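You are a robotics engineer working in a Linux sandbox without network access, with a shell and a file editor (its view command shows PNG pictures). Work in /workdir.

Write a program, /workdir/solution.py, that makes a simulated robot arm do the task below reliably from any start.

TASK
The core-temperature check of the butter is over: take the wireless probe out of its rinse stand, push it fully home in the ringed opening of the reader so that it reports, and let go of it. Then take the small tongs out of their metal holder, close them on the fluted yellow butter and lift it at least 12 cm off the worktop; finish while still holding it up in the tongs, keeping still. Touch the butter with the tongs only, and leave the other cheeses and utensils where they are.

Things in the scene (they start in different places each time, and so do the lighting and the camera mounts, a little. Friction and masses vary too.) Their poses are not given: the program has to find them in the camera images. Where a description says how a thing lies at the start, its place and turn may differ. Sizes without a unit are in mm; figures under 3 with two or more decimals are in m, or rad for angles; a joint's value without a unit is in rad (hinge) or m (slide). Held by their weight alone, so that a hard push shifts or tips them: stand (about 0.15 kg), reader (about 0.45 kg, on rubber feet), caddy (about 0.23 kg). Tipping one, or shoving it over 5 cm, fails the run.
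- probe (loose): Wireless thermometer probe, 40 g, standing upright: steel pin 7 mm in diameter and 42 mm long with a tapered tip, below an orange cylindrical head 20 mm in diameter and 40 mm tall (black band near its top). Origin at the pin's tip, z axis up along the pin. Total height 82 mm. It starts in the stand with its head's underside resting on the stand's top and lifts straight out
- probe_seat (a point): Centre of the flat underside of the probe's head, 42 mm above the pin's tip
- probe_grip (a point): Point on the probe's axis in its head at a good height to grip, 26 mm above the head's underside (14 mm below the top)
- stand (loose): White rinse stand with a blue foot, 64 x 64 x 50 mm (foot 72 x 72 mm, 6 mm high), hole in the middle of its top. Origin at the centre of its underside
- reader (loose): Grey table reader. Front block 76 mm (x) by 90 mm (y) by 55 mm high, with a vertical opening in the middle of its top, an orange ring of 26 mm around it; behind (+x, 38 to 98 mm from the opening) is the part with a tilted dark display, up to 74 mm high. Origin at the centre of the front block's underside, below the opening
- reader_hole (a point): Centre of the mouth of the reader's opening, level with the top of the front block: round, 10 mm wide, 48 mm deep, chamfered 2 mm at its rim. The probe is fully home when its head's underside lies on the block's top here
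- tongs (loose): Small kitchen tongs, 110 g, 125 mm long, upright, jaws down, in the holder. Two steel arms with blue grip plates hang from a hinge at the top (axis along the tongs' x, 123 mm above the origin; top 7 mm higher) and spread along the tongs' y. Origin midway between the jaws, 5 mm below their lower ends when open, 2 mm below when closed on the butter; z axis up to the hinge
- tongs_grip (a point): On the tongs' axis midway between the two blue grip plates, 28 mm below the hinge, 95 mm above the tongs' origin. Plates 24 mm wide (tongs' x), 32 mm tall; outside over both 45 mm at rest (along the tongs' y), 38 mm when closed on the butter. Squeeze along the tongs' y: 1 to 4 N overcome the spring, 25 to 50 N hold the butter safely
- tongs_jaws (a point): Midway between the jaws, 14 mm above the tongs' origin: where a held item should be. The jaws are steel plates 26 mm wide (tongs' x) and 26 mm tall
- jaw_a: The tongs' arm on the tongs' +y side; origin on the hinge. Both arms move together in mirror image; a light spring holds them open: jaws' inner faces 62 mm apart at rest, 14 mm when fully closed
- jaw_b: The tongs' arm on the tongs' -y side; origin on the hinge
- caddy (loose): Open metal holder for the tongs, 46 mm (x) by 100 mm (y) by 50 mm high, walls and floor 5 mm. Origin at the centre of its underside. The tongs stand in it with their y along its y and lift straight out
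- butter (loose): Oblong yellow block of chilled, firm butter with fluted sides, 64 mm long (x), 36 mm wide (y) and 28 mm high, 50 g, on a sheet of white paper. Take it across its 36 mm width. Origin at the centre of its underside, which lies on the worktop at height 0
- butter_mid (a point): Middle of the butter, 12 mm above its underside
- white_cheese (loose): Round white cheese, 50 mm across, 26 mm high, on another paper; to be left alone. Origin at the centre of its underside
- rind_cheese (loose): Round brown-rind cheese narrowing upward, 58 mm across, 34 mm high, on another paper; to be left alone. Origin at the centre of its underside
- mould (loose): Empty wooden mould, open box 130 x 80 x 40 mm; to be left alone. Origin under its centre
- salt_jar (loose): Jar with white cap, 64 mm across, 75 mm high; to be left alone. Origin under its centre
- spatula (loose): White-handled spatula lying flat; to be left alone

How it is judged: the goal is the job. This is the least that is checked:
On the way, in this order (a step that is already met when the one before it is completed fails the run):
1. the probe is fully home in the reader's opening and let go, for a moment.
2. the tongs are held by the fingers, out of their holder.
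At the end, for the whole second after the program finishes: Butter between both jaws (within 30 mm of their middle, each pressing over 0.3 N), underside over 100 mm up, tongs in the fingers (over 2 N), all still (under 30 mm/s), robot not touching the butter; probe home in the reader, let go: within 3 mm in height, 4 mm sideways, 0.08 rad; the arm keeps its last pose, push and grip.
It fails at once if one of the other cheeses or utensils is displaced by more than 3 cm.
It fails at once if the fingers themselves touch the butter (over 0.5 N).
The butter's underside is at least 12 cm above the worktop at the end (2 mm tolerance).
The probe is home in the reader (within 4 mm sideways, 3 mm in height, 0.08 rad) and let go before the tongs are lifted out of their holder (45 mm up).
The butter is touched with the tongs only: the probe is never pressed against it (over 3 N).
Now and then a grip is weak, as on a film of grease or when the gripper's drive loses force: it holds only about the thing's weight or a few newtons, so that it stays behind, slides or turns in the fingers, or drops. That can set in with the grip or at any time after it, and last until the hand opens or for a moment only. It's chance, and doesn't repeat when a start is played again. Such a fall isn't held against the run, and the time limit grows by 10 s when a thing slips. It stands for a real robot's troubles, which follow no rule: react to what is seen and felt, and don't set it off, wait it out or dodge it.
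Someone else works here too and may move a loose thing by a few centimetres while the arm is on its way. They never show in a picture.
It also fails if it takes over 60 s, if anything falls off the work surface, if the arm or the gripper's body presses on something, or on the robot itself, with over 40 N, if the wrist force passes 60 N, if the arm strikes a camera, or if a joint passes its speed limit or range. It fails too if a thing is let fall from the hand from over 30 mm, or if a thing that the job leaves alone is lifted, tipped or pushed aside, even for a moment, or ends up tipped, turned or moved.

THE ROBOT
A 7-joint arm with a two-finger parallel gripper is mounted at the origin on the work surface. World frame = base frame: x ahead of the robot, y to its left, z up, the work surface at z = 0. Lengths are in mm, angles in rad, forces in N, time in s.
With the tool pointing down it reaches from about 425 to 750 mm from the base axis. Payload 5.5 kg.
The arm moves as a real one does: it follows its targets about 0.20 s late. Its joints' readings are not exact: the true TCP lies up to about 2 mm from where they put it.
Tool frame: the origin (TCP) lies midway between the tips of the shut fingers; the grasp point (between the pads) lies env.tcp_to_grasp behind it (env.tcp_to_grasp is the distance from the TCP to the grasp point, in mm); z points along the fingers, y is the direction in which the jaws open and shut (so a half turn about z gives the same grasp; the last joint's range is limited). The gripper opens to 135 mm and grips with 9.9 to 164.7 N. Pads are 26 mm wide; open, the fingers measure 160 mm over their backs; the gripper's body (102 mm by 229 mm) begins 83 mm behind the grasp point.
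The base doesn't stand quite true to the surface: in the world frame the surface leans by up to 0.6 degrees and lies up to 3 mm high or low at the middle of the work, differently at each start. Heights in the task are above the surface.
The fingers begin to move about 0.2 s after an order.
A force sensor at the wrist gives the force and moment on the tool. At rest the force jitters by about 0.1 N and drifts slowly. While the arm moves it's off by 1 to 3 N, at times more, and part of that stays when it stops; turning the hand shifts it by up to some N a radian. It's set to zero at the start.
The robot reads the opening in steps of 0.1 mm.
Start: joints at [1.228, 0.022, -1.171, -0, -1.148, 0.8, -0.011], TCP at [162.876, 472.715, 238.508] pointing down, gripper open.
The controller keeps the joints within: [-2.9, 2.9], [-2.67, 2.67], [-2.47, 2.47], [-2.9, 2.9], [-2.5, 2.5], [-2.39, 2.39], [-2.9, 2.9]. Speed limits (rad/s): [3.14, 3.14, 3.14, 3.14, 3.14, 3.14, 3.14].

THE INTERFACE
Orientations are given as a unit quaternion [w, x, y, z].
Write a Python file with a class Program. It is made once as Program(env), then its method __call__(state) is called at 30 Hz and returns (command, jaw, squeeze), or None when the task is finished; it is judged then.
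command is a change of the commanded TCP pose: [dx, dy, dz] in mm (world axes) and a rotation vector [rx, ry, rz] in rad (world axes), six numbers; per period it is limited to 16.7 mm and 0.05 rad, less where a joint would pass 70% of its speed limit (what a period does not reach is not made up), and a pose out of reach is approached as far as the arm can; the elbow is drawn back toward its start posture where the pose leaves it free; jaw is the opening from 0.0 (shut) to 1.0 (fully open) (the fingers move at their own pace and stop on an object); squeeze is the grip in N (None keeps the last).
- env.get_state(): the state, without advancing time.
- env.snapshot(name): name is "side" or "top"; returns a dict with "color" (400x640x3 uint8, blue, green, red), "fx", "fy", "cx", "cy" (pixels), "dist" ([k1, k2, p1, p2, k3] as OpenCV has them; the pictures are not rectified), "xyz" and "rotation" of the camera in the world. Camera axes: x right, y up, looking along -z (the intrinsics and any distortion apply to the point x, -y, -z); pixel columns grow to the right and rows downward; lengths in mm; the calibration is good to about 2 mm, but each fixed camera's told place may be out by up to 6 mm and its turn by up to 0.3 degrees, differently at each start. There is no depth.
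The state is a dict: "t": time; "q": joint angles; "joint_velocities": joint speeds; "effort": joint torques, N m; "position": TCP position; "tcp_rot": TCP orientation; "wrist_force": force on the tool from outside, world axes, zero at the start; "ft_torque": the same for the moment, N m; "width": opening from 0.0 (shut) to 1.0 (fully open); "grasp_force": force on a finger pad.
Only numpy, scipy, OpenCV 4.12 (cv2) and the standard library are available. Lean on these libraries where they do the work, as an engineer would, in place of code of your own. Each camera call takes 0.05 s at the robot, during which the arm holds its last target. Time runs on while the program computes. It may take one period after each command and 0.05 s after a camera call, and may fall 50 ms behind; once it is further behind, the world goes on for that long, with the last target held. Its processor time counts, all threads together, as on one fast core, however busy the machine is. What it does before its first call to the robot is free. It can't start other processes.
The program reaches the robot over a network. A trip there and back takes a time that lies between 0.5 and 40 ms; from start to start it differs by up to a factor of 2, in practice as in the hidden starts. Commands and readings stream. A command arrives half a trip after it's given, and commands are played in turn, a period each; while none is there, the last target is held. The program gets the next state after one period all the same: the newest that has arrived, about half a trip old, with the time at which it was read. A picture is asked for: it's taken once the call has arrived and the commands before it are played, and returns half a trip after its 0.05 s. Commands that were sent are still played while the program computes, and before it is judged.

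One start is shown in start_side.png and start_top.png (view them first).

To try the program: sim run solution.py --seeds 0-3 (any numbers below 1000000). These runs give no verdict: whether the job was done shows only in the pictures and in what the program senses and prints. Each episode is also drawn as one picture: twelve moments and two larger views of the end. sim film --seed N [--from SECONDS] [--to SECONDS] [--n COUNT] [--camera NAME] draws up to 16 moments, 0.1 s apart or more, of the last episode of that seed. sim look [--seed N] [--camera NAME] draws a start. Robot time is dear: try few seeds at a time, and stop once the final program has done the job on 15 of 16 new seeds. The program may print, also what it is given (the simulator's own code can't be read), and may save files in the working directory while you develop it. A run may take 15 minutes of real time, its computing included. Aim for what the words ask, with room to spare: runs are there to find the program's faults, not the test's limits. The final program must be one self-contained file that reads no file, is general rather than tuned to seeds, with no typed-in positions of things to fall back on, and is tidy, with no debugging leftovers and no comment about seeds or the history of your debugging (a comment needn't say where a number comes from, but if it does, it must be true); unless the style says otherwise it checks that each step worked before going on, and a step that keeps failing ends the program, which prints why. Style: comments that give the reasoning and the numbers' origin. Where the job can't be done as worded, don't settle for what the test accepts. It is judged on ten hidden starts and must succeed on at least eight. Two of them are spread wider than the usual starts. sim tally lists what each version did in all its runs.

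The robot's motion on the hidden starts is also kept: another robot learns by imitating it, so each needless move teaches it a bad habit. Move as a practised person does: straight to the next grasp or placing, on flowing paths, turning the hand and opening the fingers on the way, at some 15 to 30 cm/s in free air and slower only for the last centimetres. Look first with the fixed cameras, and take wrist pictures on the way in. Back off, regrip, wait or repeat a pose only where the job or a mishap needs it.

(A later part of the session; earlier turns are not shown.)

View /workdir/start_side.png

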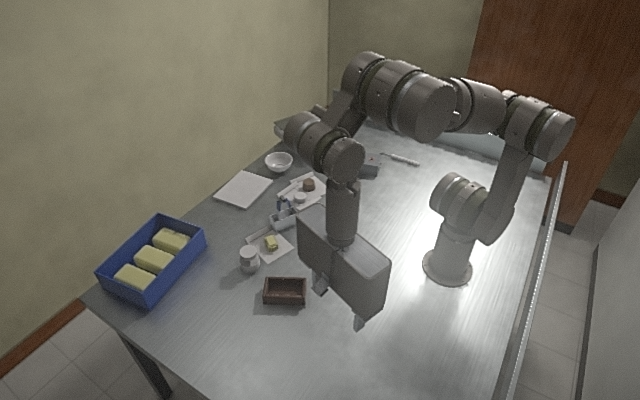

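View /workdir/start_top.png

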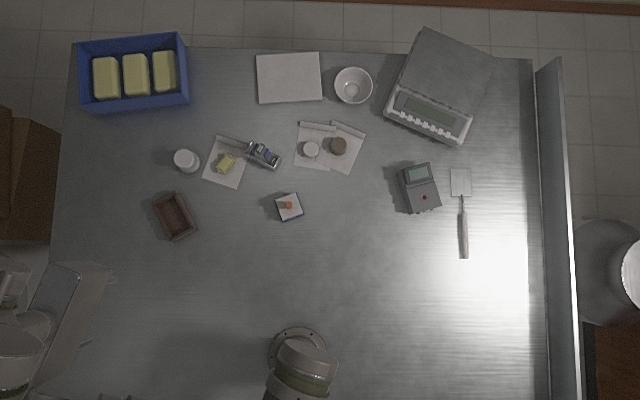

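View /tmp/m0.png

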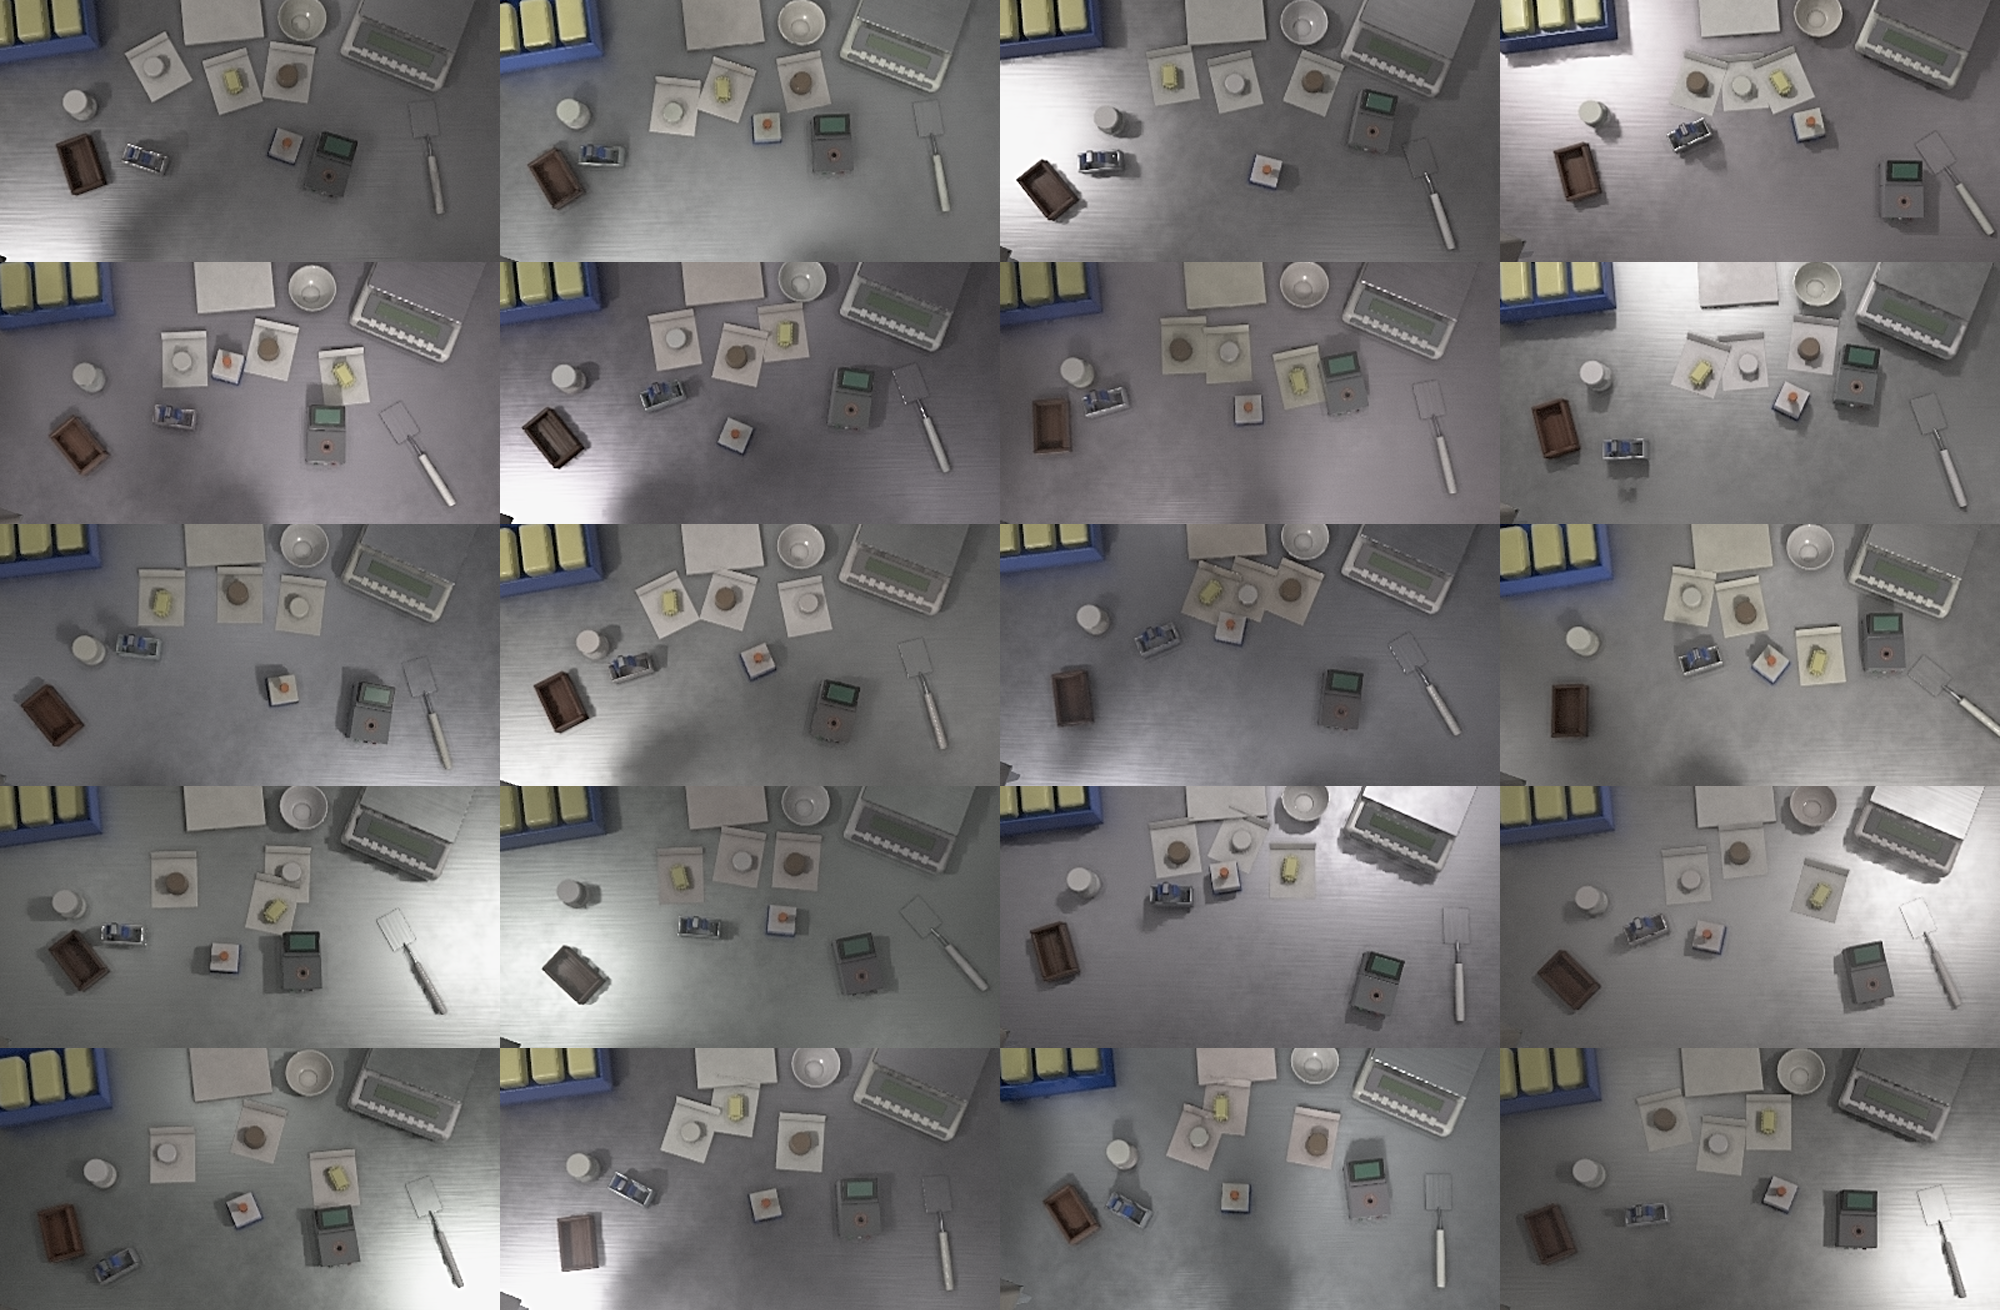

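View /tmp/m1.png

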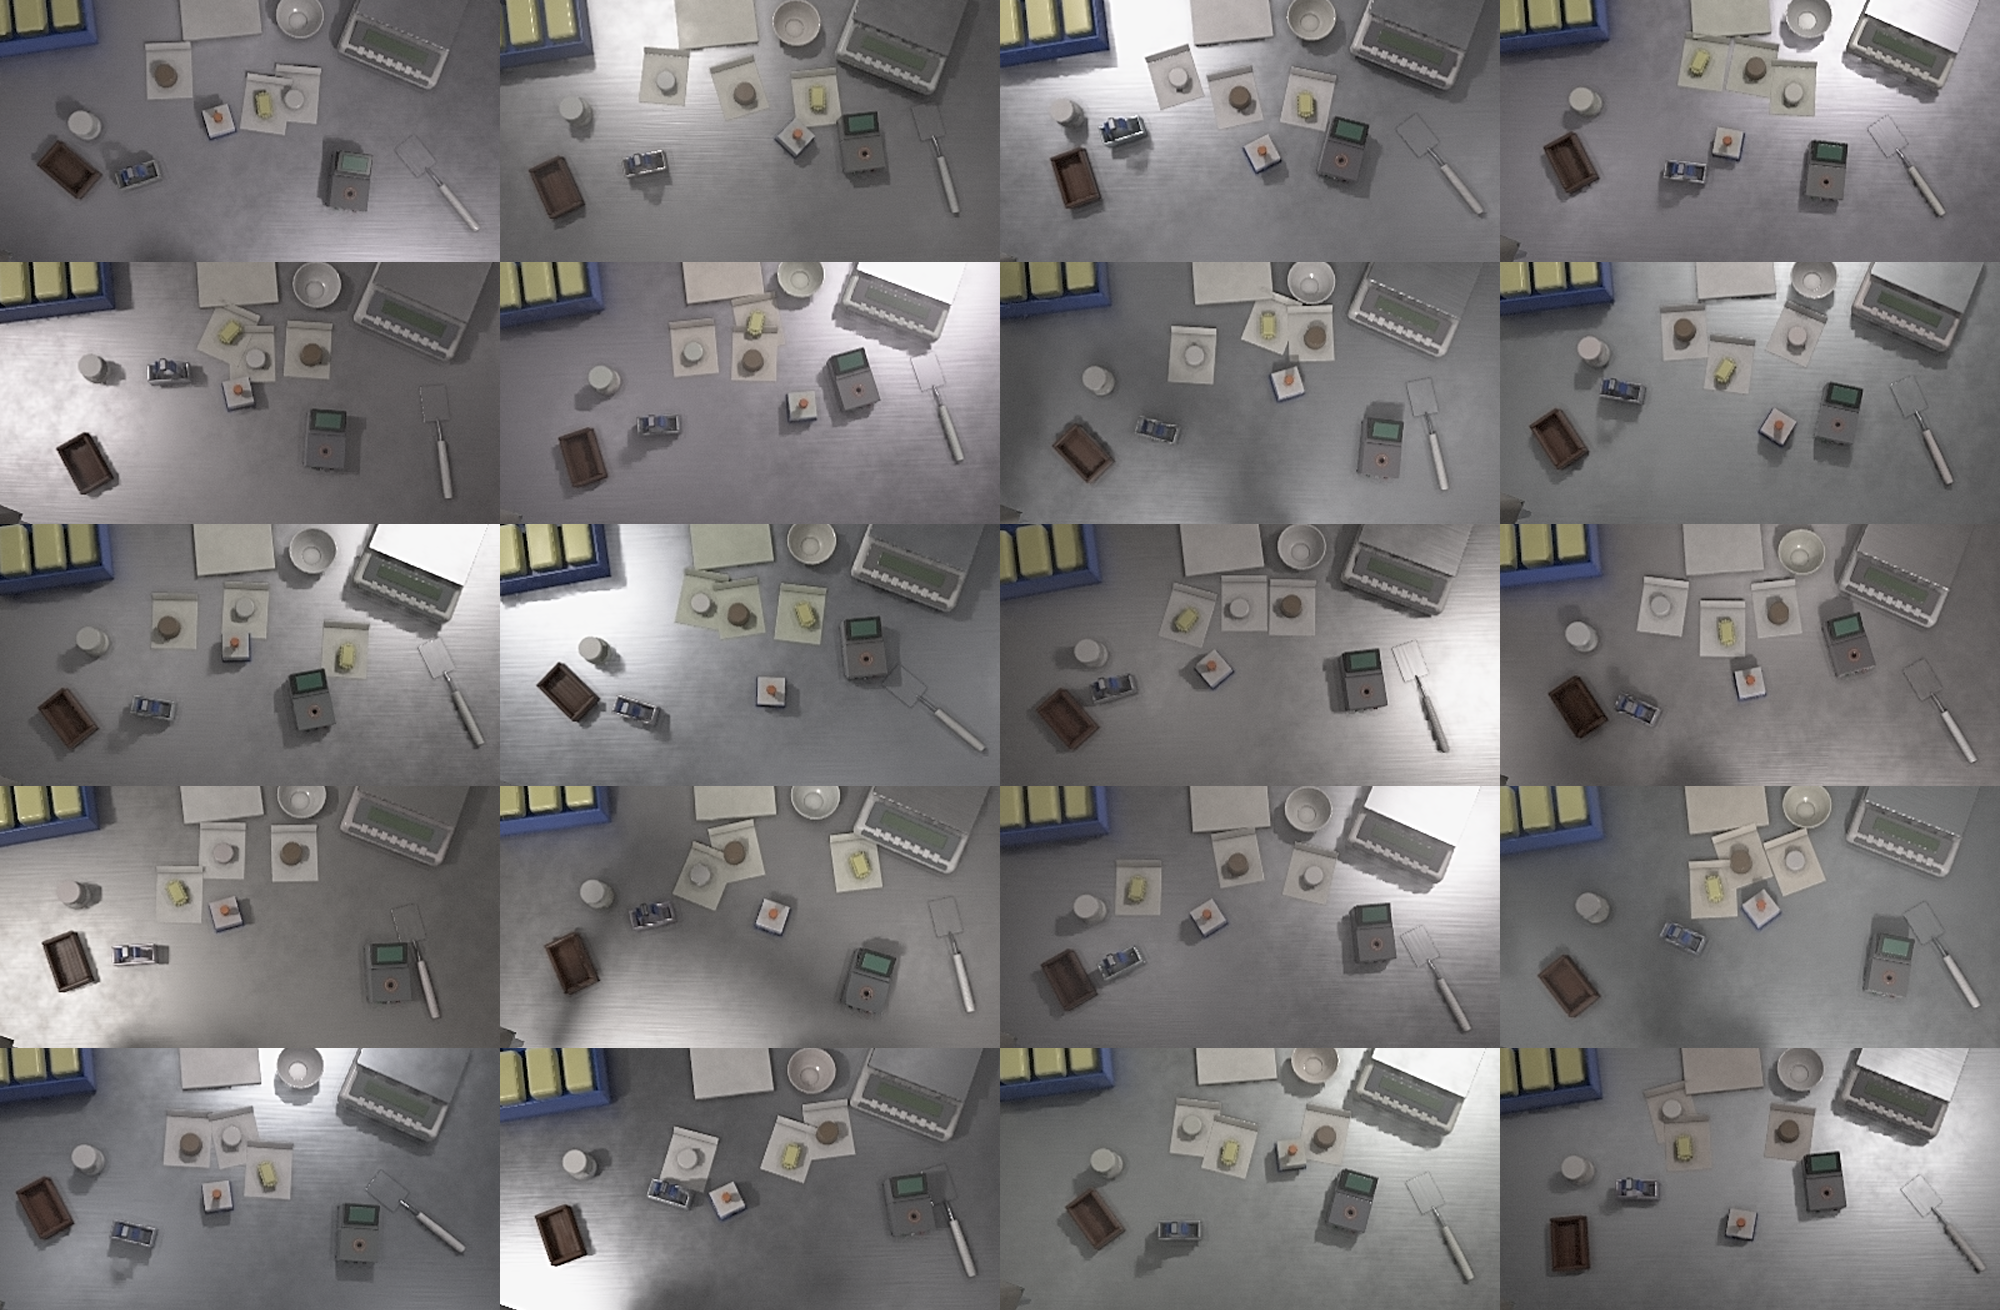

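```bash
cd /workdir; python3 -c "
import cv2,numpy as np
ims=[cv2.resize(cv2.imread(f'looks/side_{s}.png')[130:340,190:490],None,fx=1.65,fy=1.65,interpolation=cv2.INTER_CUBIC) for s in range(16)]
cv2.imwrite(f'/tmp/m0.png',np.vstack([np.hstack(ims[i:i+4]) for i in range(0,16,4)]))
a=[cv2.resize(cv2.imread(f'looks/top_{s}.png')[300:400,255:355],None,fx=4,fy=4,interpolation=cv2.INTER_CUBIC) for s in range(5)]
b=[cv2.resize(cv2.imread(f'looks/side_{s}.png')[200:300,400:500],None,fx=4,fy=4,interpolation=cv2.INTER_CUBIC) for s in range(5)]
c=[cv2.resize(cv2.imread(f'looks/top_{s}.png')[240:400,0:160],None,fx=2.5,fy=2.5,interpolation=cv2.INTER_CUBIC) for s in range(5)]
cv2.imwrite('/tmp/m1.png',np.vstack([np.hstack(a),np.hstack(b),np.hstack(c)]))"
```

View /tmp/m0.png

View /tmp/m1.png

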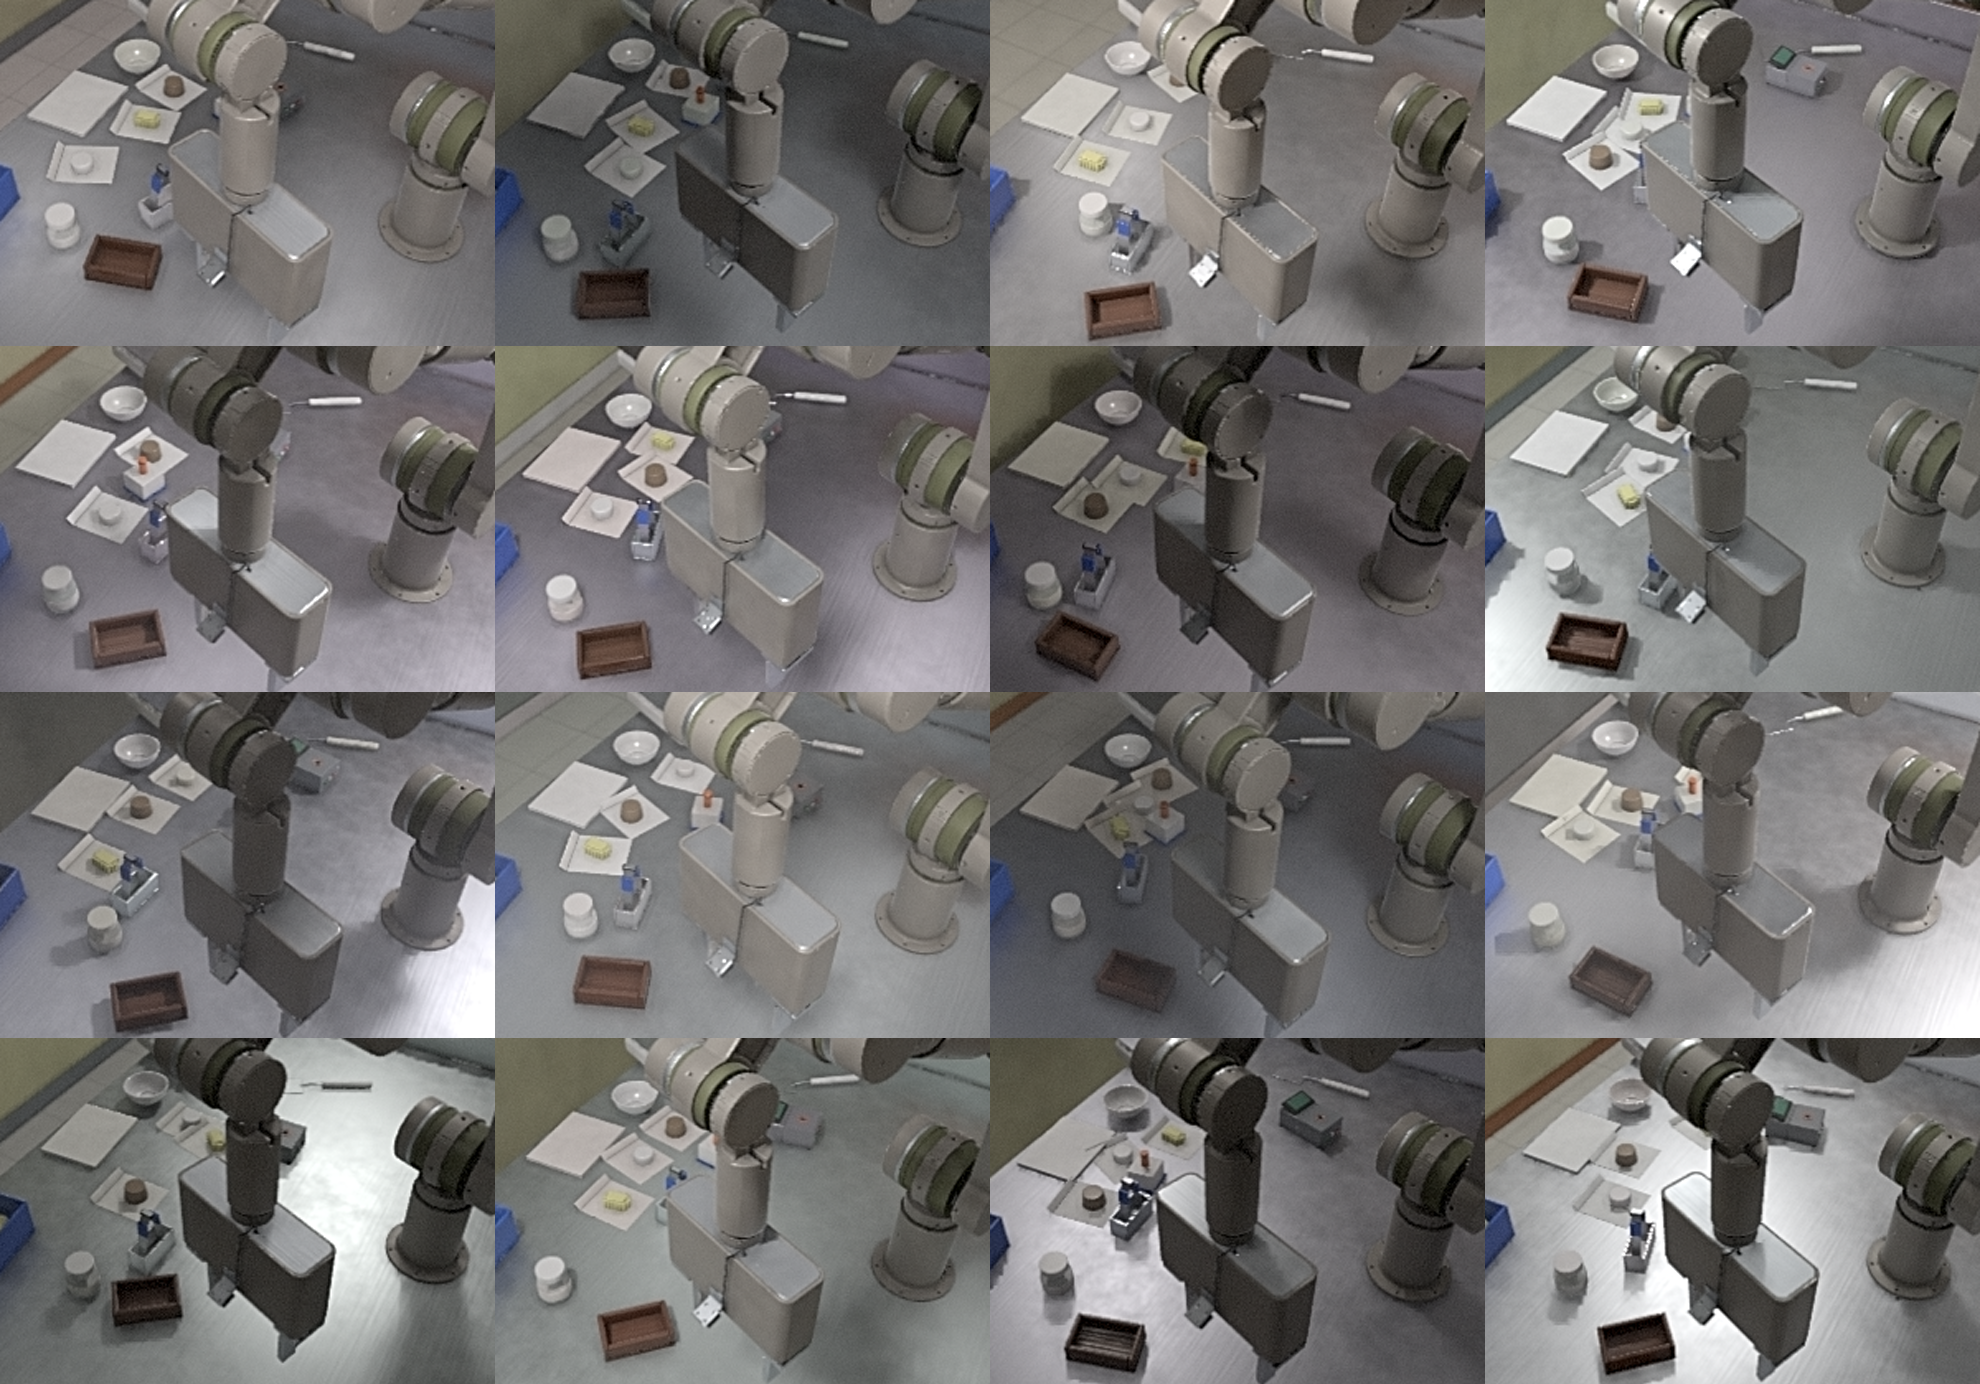

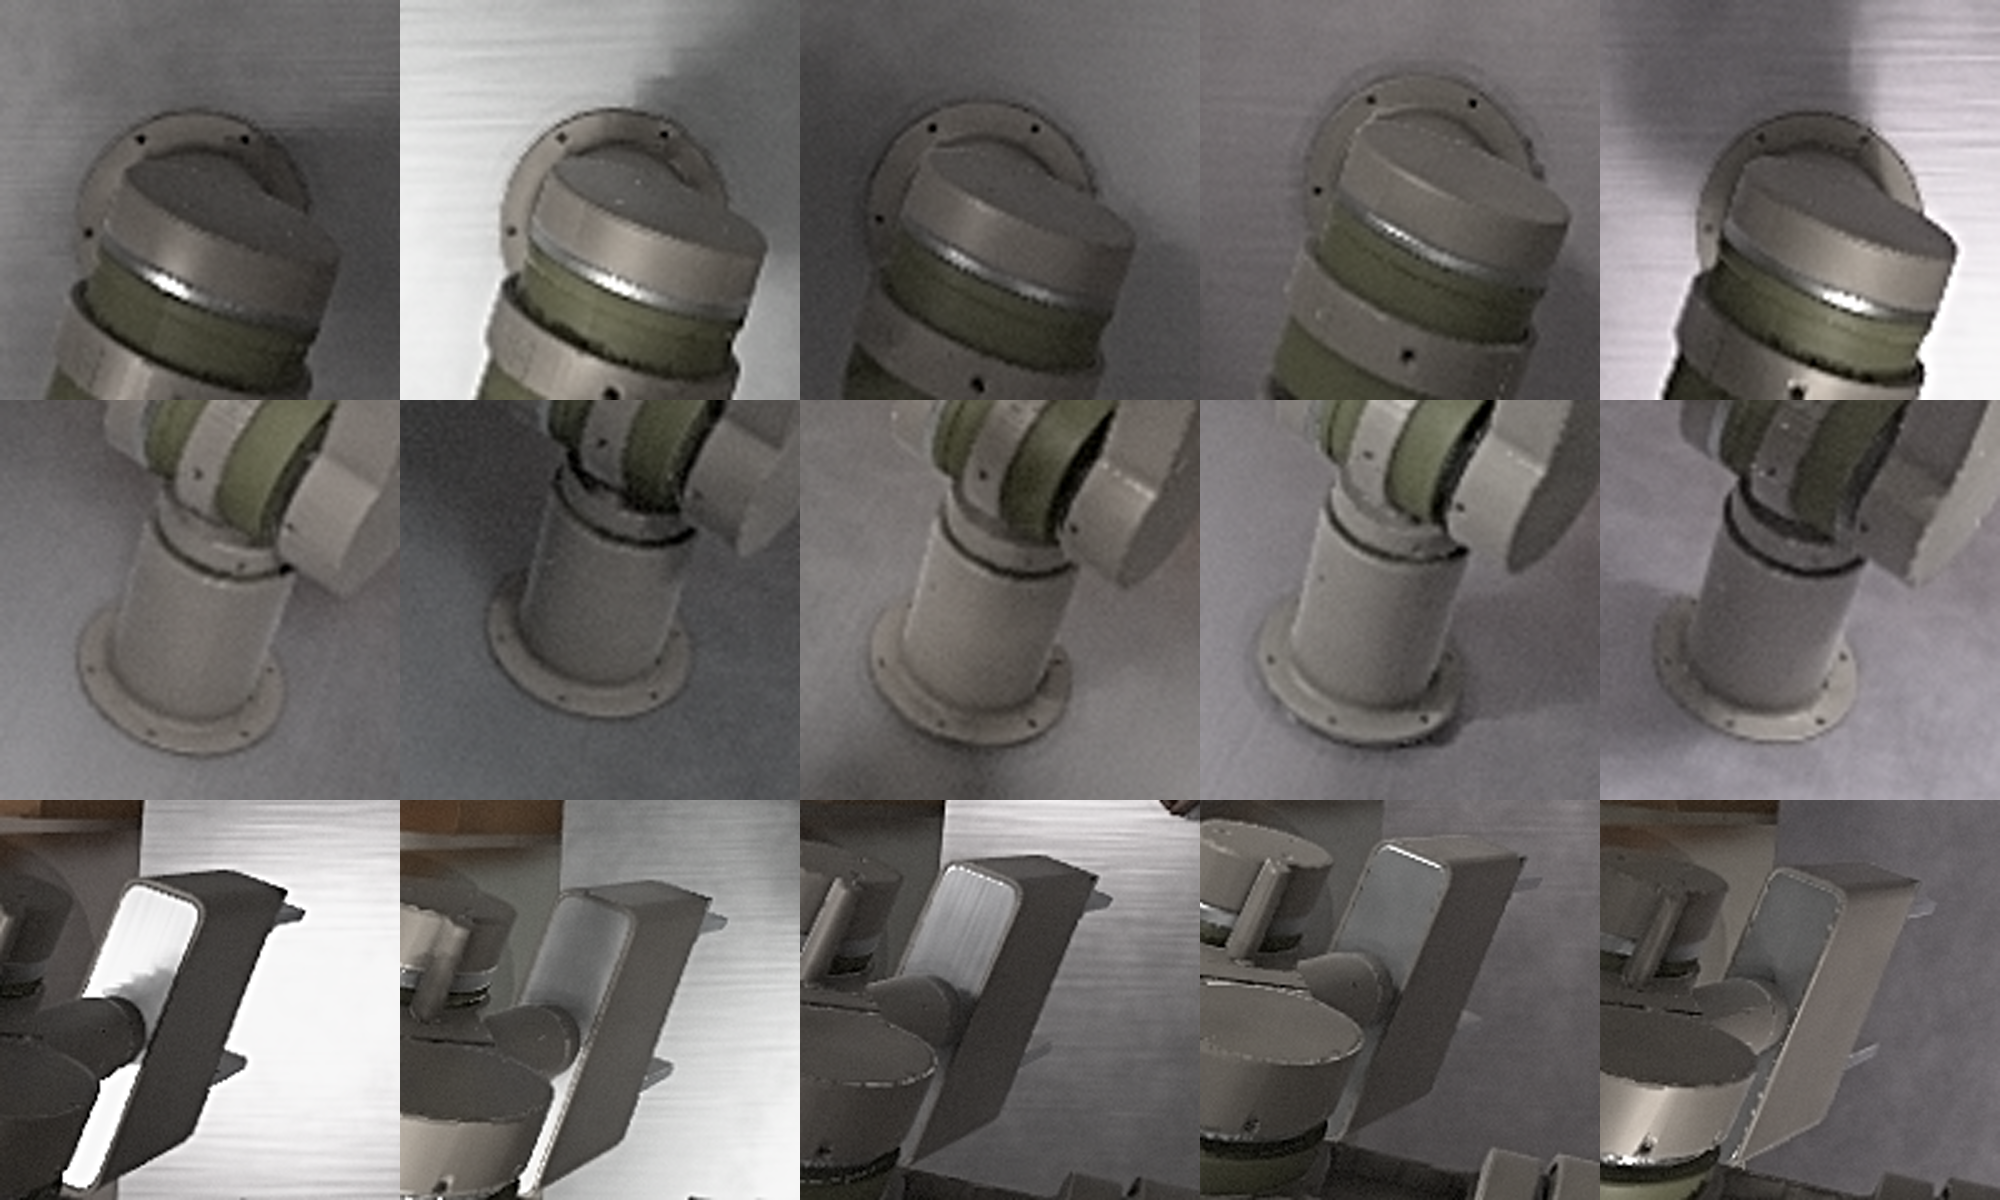

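```bash
cd /workdir; mv data/cap_328.885.pkl data/cap0.pkl; mv data/cap_321.830.pkl data/cap1.pkl; mv data/cap_320.315.pkl data/cap2.pkl; mv data/cap_322.797.pkl data/cap3.pkl
cat > util.py <<'E'
import numpy as np, cv2, pickle
from scipy.spatial.transform import Rotation as Rot
class Cam:
    def __init__(s,d):
        s.K=np.array([[d['fx'],0,d['cx']],[0,d['fy'],d['cy']],[0,0,1]]); s.dist=np.array(d['dist']); s.p=np.array(d['xyz'])
        s.R=Rot.from_quat(np.roll(d['rotation'],-1)).as_matrix()@np.diag([1,-1,-1]); s.im=d['color']
    def proj(s,P):
        P=np.asarray(P,float); c=(P-s.p)@s.R; xy=c[...,:2]/c[...,2:]; r2=(xy**2).sum(-1,keepdims=True)
        return xy*(1+s.dist[0]*r2)*s.K[0,0]+s.K[:2,2]
    def back(s,uv,z):
        xy=cv2.undistortPoints(np.array(uv,float).reshape(1,1,2),s.K,s.dist).ravel(); d=s.R@np.r_[xy,1]; return s.p+d*(z-s.p[2])/d[2]
    def ortho(s,c,z,half,res):
        g=np.arange(half,-half-1e-6,-res); X,Y=np.meshgrid(c[0]+g,c[1]+g,indexing='ij')
        uv=s.proj(np.stack([X,Y,X*0+z],-1)).astype(np.float32); return cv2.remap(s.im,uv[...,0],uv[...,1],cv2.INTER_CUBIC)
def load(n): return pickle.load(open(n,'rb'))
def crop(im,uv,h,z):
    u,v=np.round(uv).astype(int); p=cv2.copyMakeBorder(im,h,h,h,h,0); return cv2.resize(p[v:v+2*h,u:u+2*h],None,fx=z,fy=z,interpolation=cv2.INTER_CUBIC)
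E
cat > t1.py <<'E'
from util import *
pts={0:[(286,143),(328,176),(145,157),(233,81)],1:[(267,124),(333,157),(102,155),(223,88)],2:[(266,170),(373,131),(101,161),(170,76)],3:[(310,124),(403,201),(190,134),(280,82)]}
rows=[]
for s in range(4):
    d=load(f'data/cap{s}.pkl'); T=Cam(d['top'][0]); S=Cam(d['side'][0])
    print('noise',(d['top'][0]['color'].astype(float)-d['top'][1]['color']).std()/1.41, np.abs(cv2.imread(f'looks/top_{s}.png').astype(float)-T.im).mean())
    r=[]
    for p,z in zip(pts[s],(90,55,50,28)):
        uv=np.array(p)/1.25+(110,70); P=T.back(uv,z); print(P.round()); r.append(crop(T.im,uv,24,8))
        if z==50: PT=P
    r.append(crop(S.im,S.proj(PT),24,8))
    rows.append(np.hstack(r))
cv2.imwrite('/tmp/m0.png',np.vstack(rows))
r=[np.hstack([Cam(load(f'data/cap{s}.pkl')[c][0]).ortho((0,0),10,110,.5) for s in range(4)]) for c in('top','side')]
cv2.imwrite('/tmp/m1.png',np.vstack(r))
E
python3 t1.py
```

View /tmp/m0.png

View /tmp/m1.png

```text
noise 2.141102821484771 0.0
[ 502. -104.   90.]
[ 428. -203.   55.]
[477. 228.  50.]
[666.  20.  28.]
noise 1.8925995911007296 0.0
[543. -47.  90.]
[ 466. -204.   55.]
[483. 351.  50.]
[648.  59.  28.]
noise 2.1244492977791576 0.0
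[442. -57.  90.]
[ 545. -318.   55.]
[461. 337.  50.]
[681. 183.  28.]
noise 2.047673329397439 0.0
[ 529. -134.   90.]
[ 355. -359.   55.]
[505. 151.  50.]
[644. -65.  28.]
```

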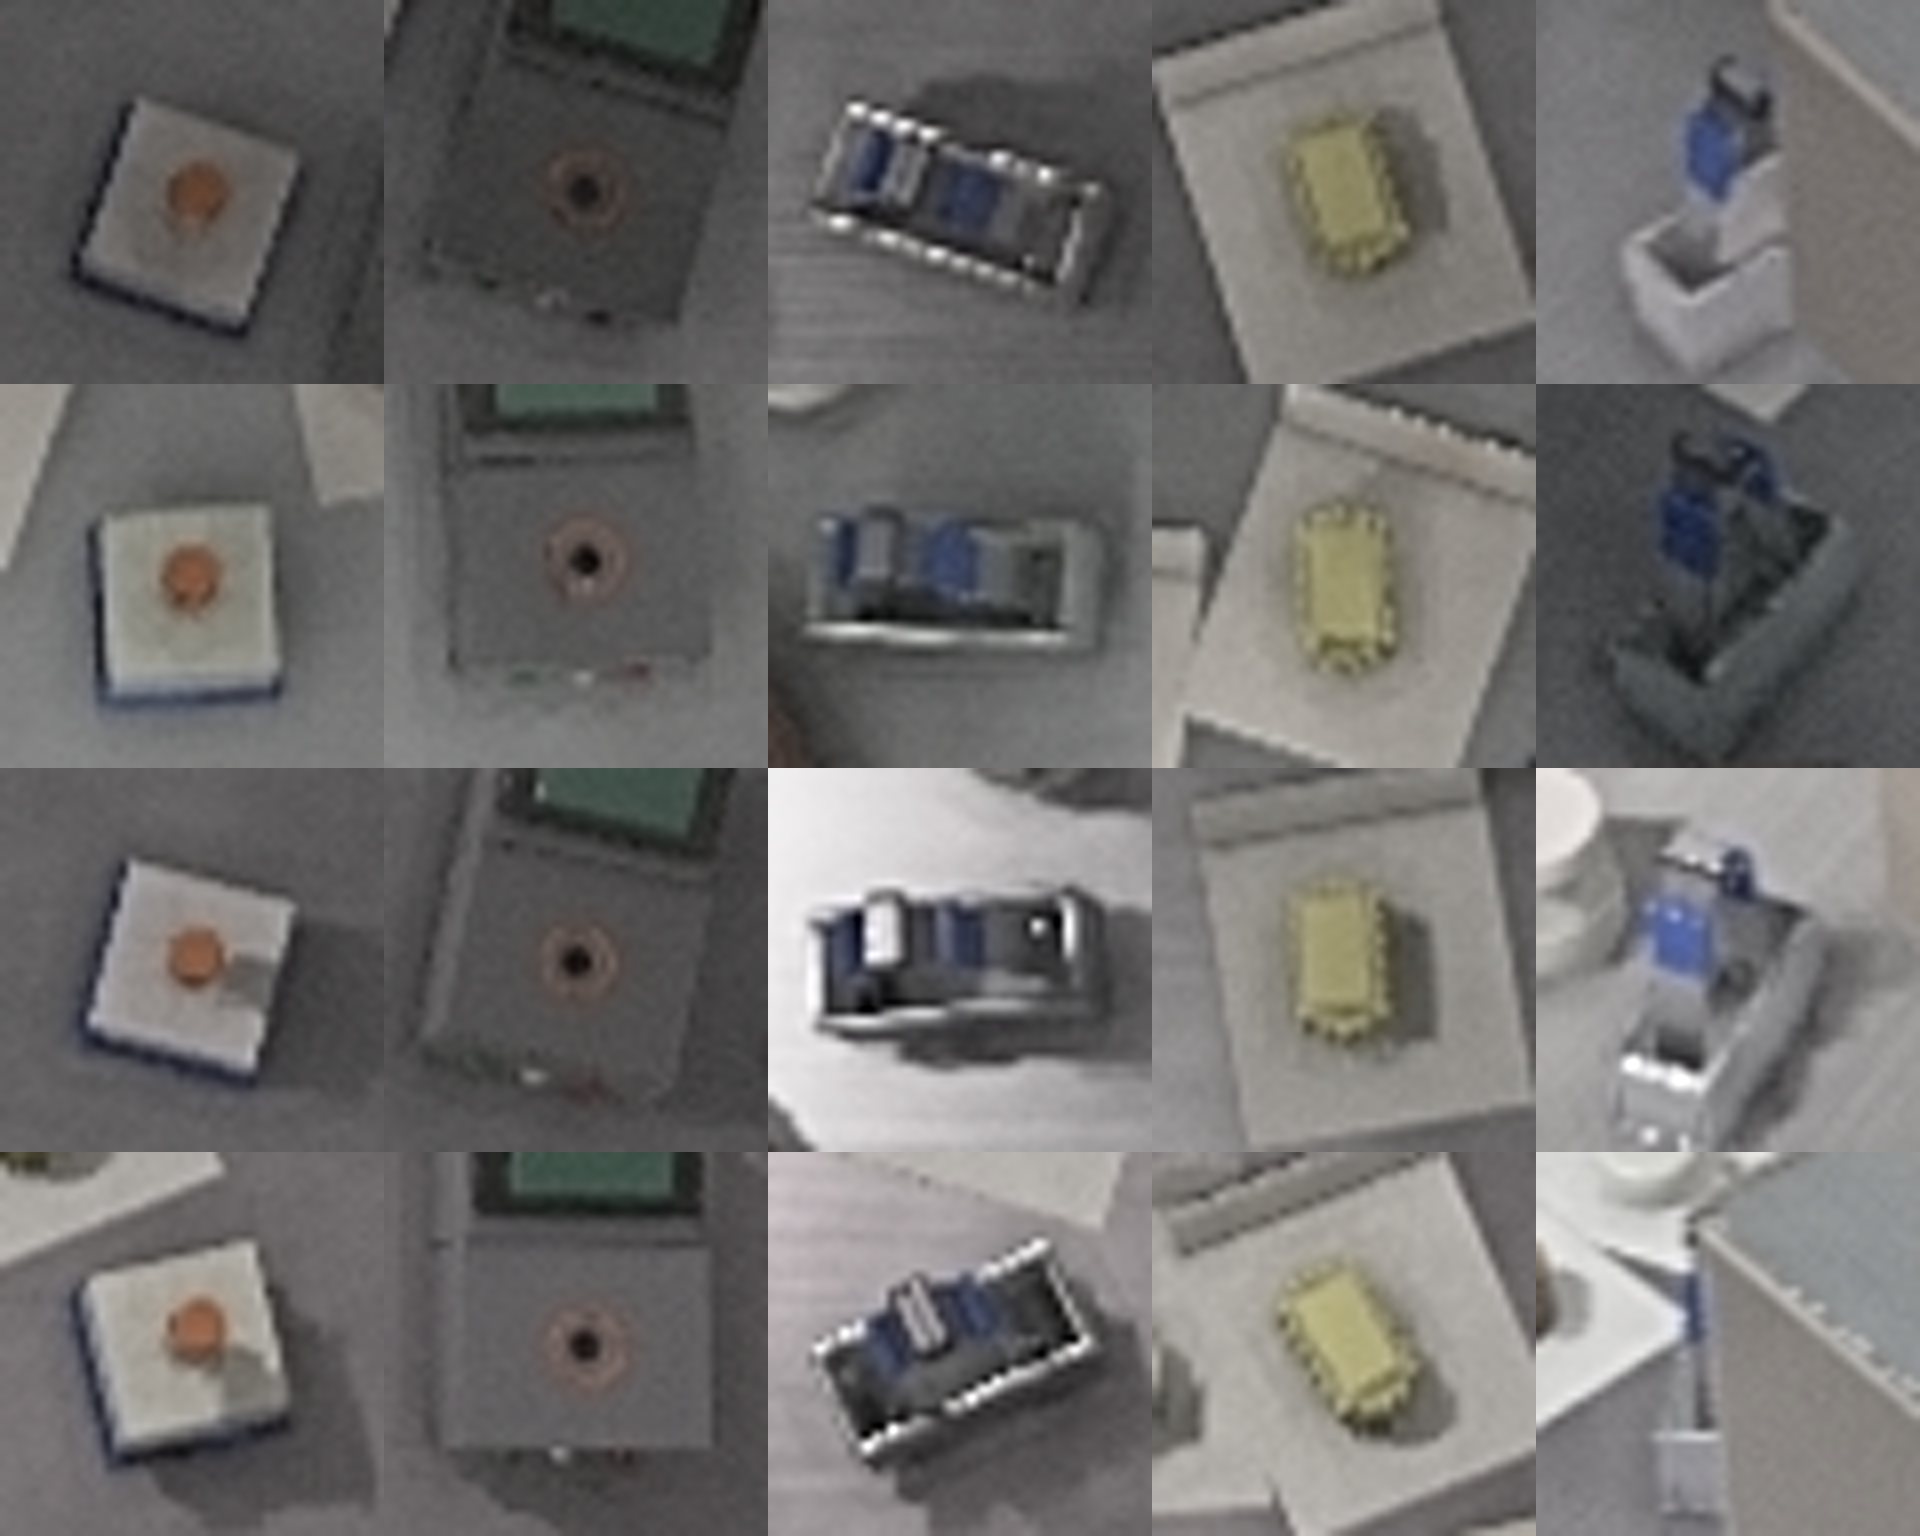

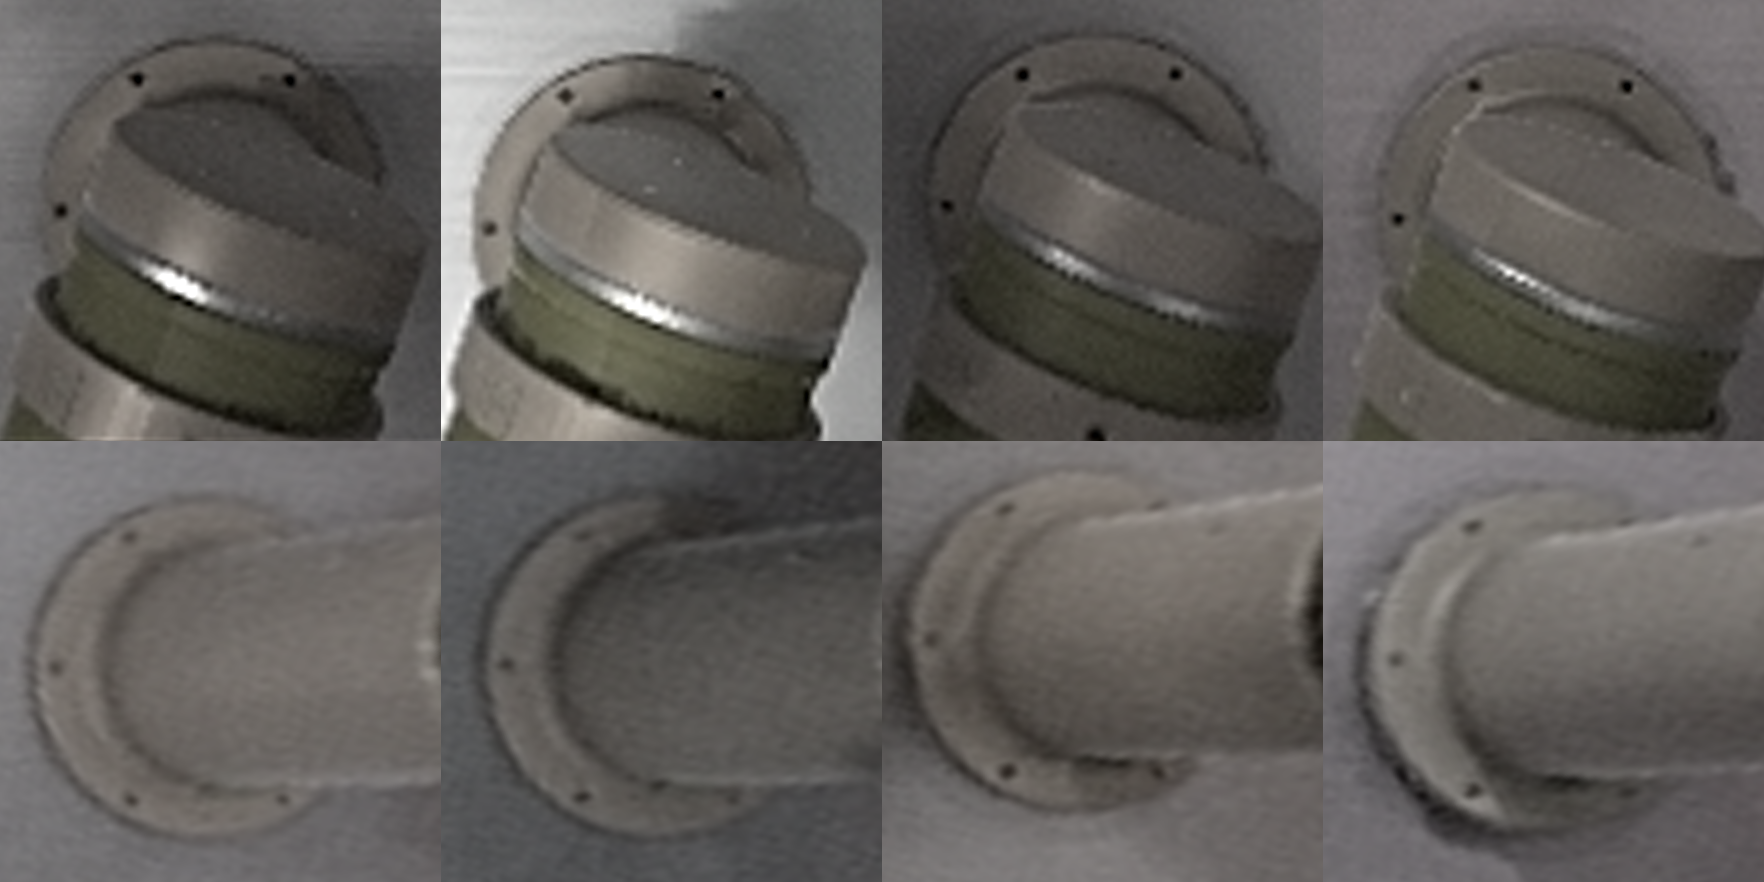

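```bash
cd /workdir; cat > t2.py <<'E'
from util import *
rows=[]
for s in (0,6,10,29,34,38):
    im=cv2.imread(f'looks/top_{s}.png').astype(np.float32)[70:280,110:510]
    m=np.median((im/(im.mean(2,keepdims=True)+1e-3))[::4,::4].reshape(-1,3),0); im/=m
    b,g,r=cv2.split(im); L=cv2.blur(im.mean(2),(3,3))+20
    ms=[(r-g)/L,(np.minimum(r,g)-b-np.abs(r-g))/L,(b-np.maximum(r,g))/L,(g-r)/L]
    rows.append(np.hstack([np.clip(x*600+30,0,255) for x in ms]))
cv2.imwrite('/tmp/m0.png',cv2.resize(np.vstack(rows),None,fx=1.25,fy=1.25))
E
python3 t2.py
```

View /tmp/m0.png

```text
[ WARN:0@0.400] global loadsave.cpp:1063 imwrite_ Unsupported depth image for selected encoder is fallbacked to CV_8U.
```

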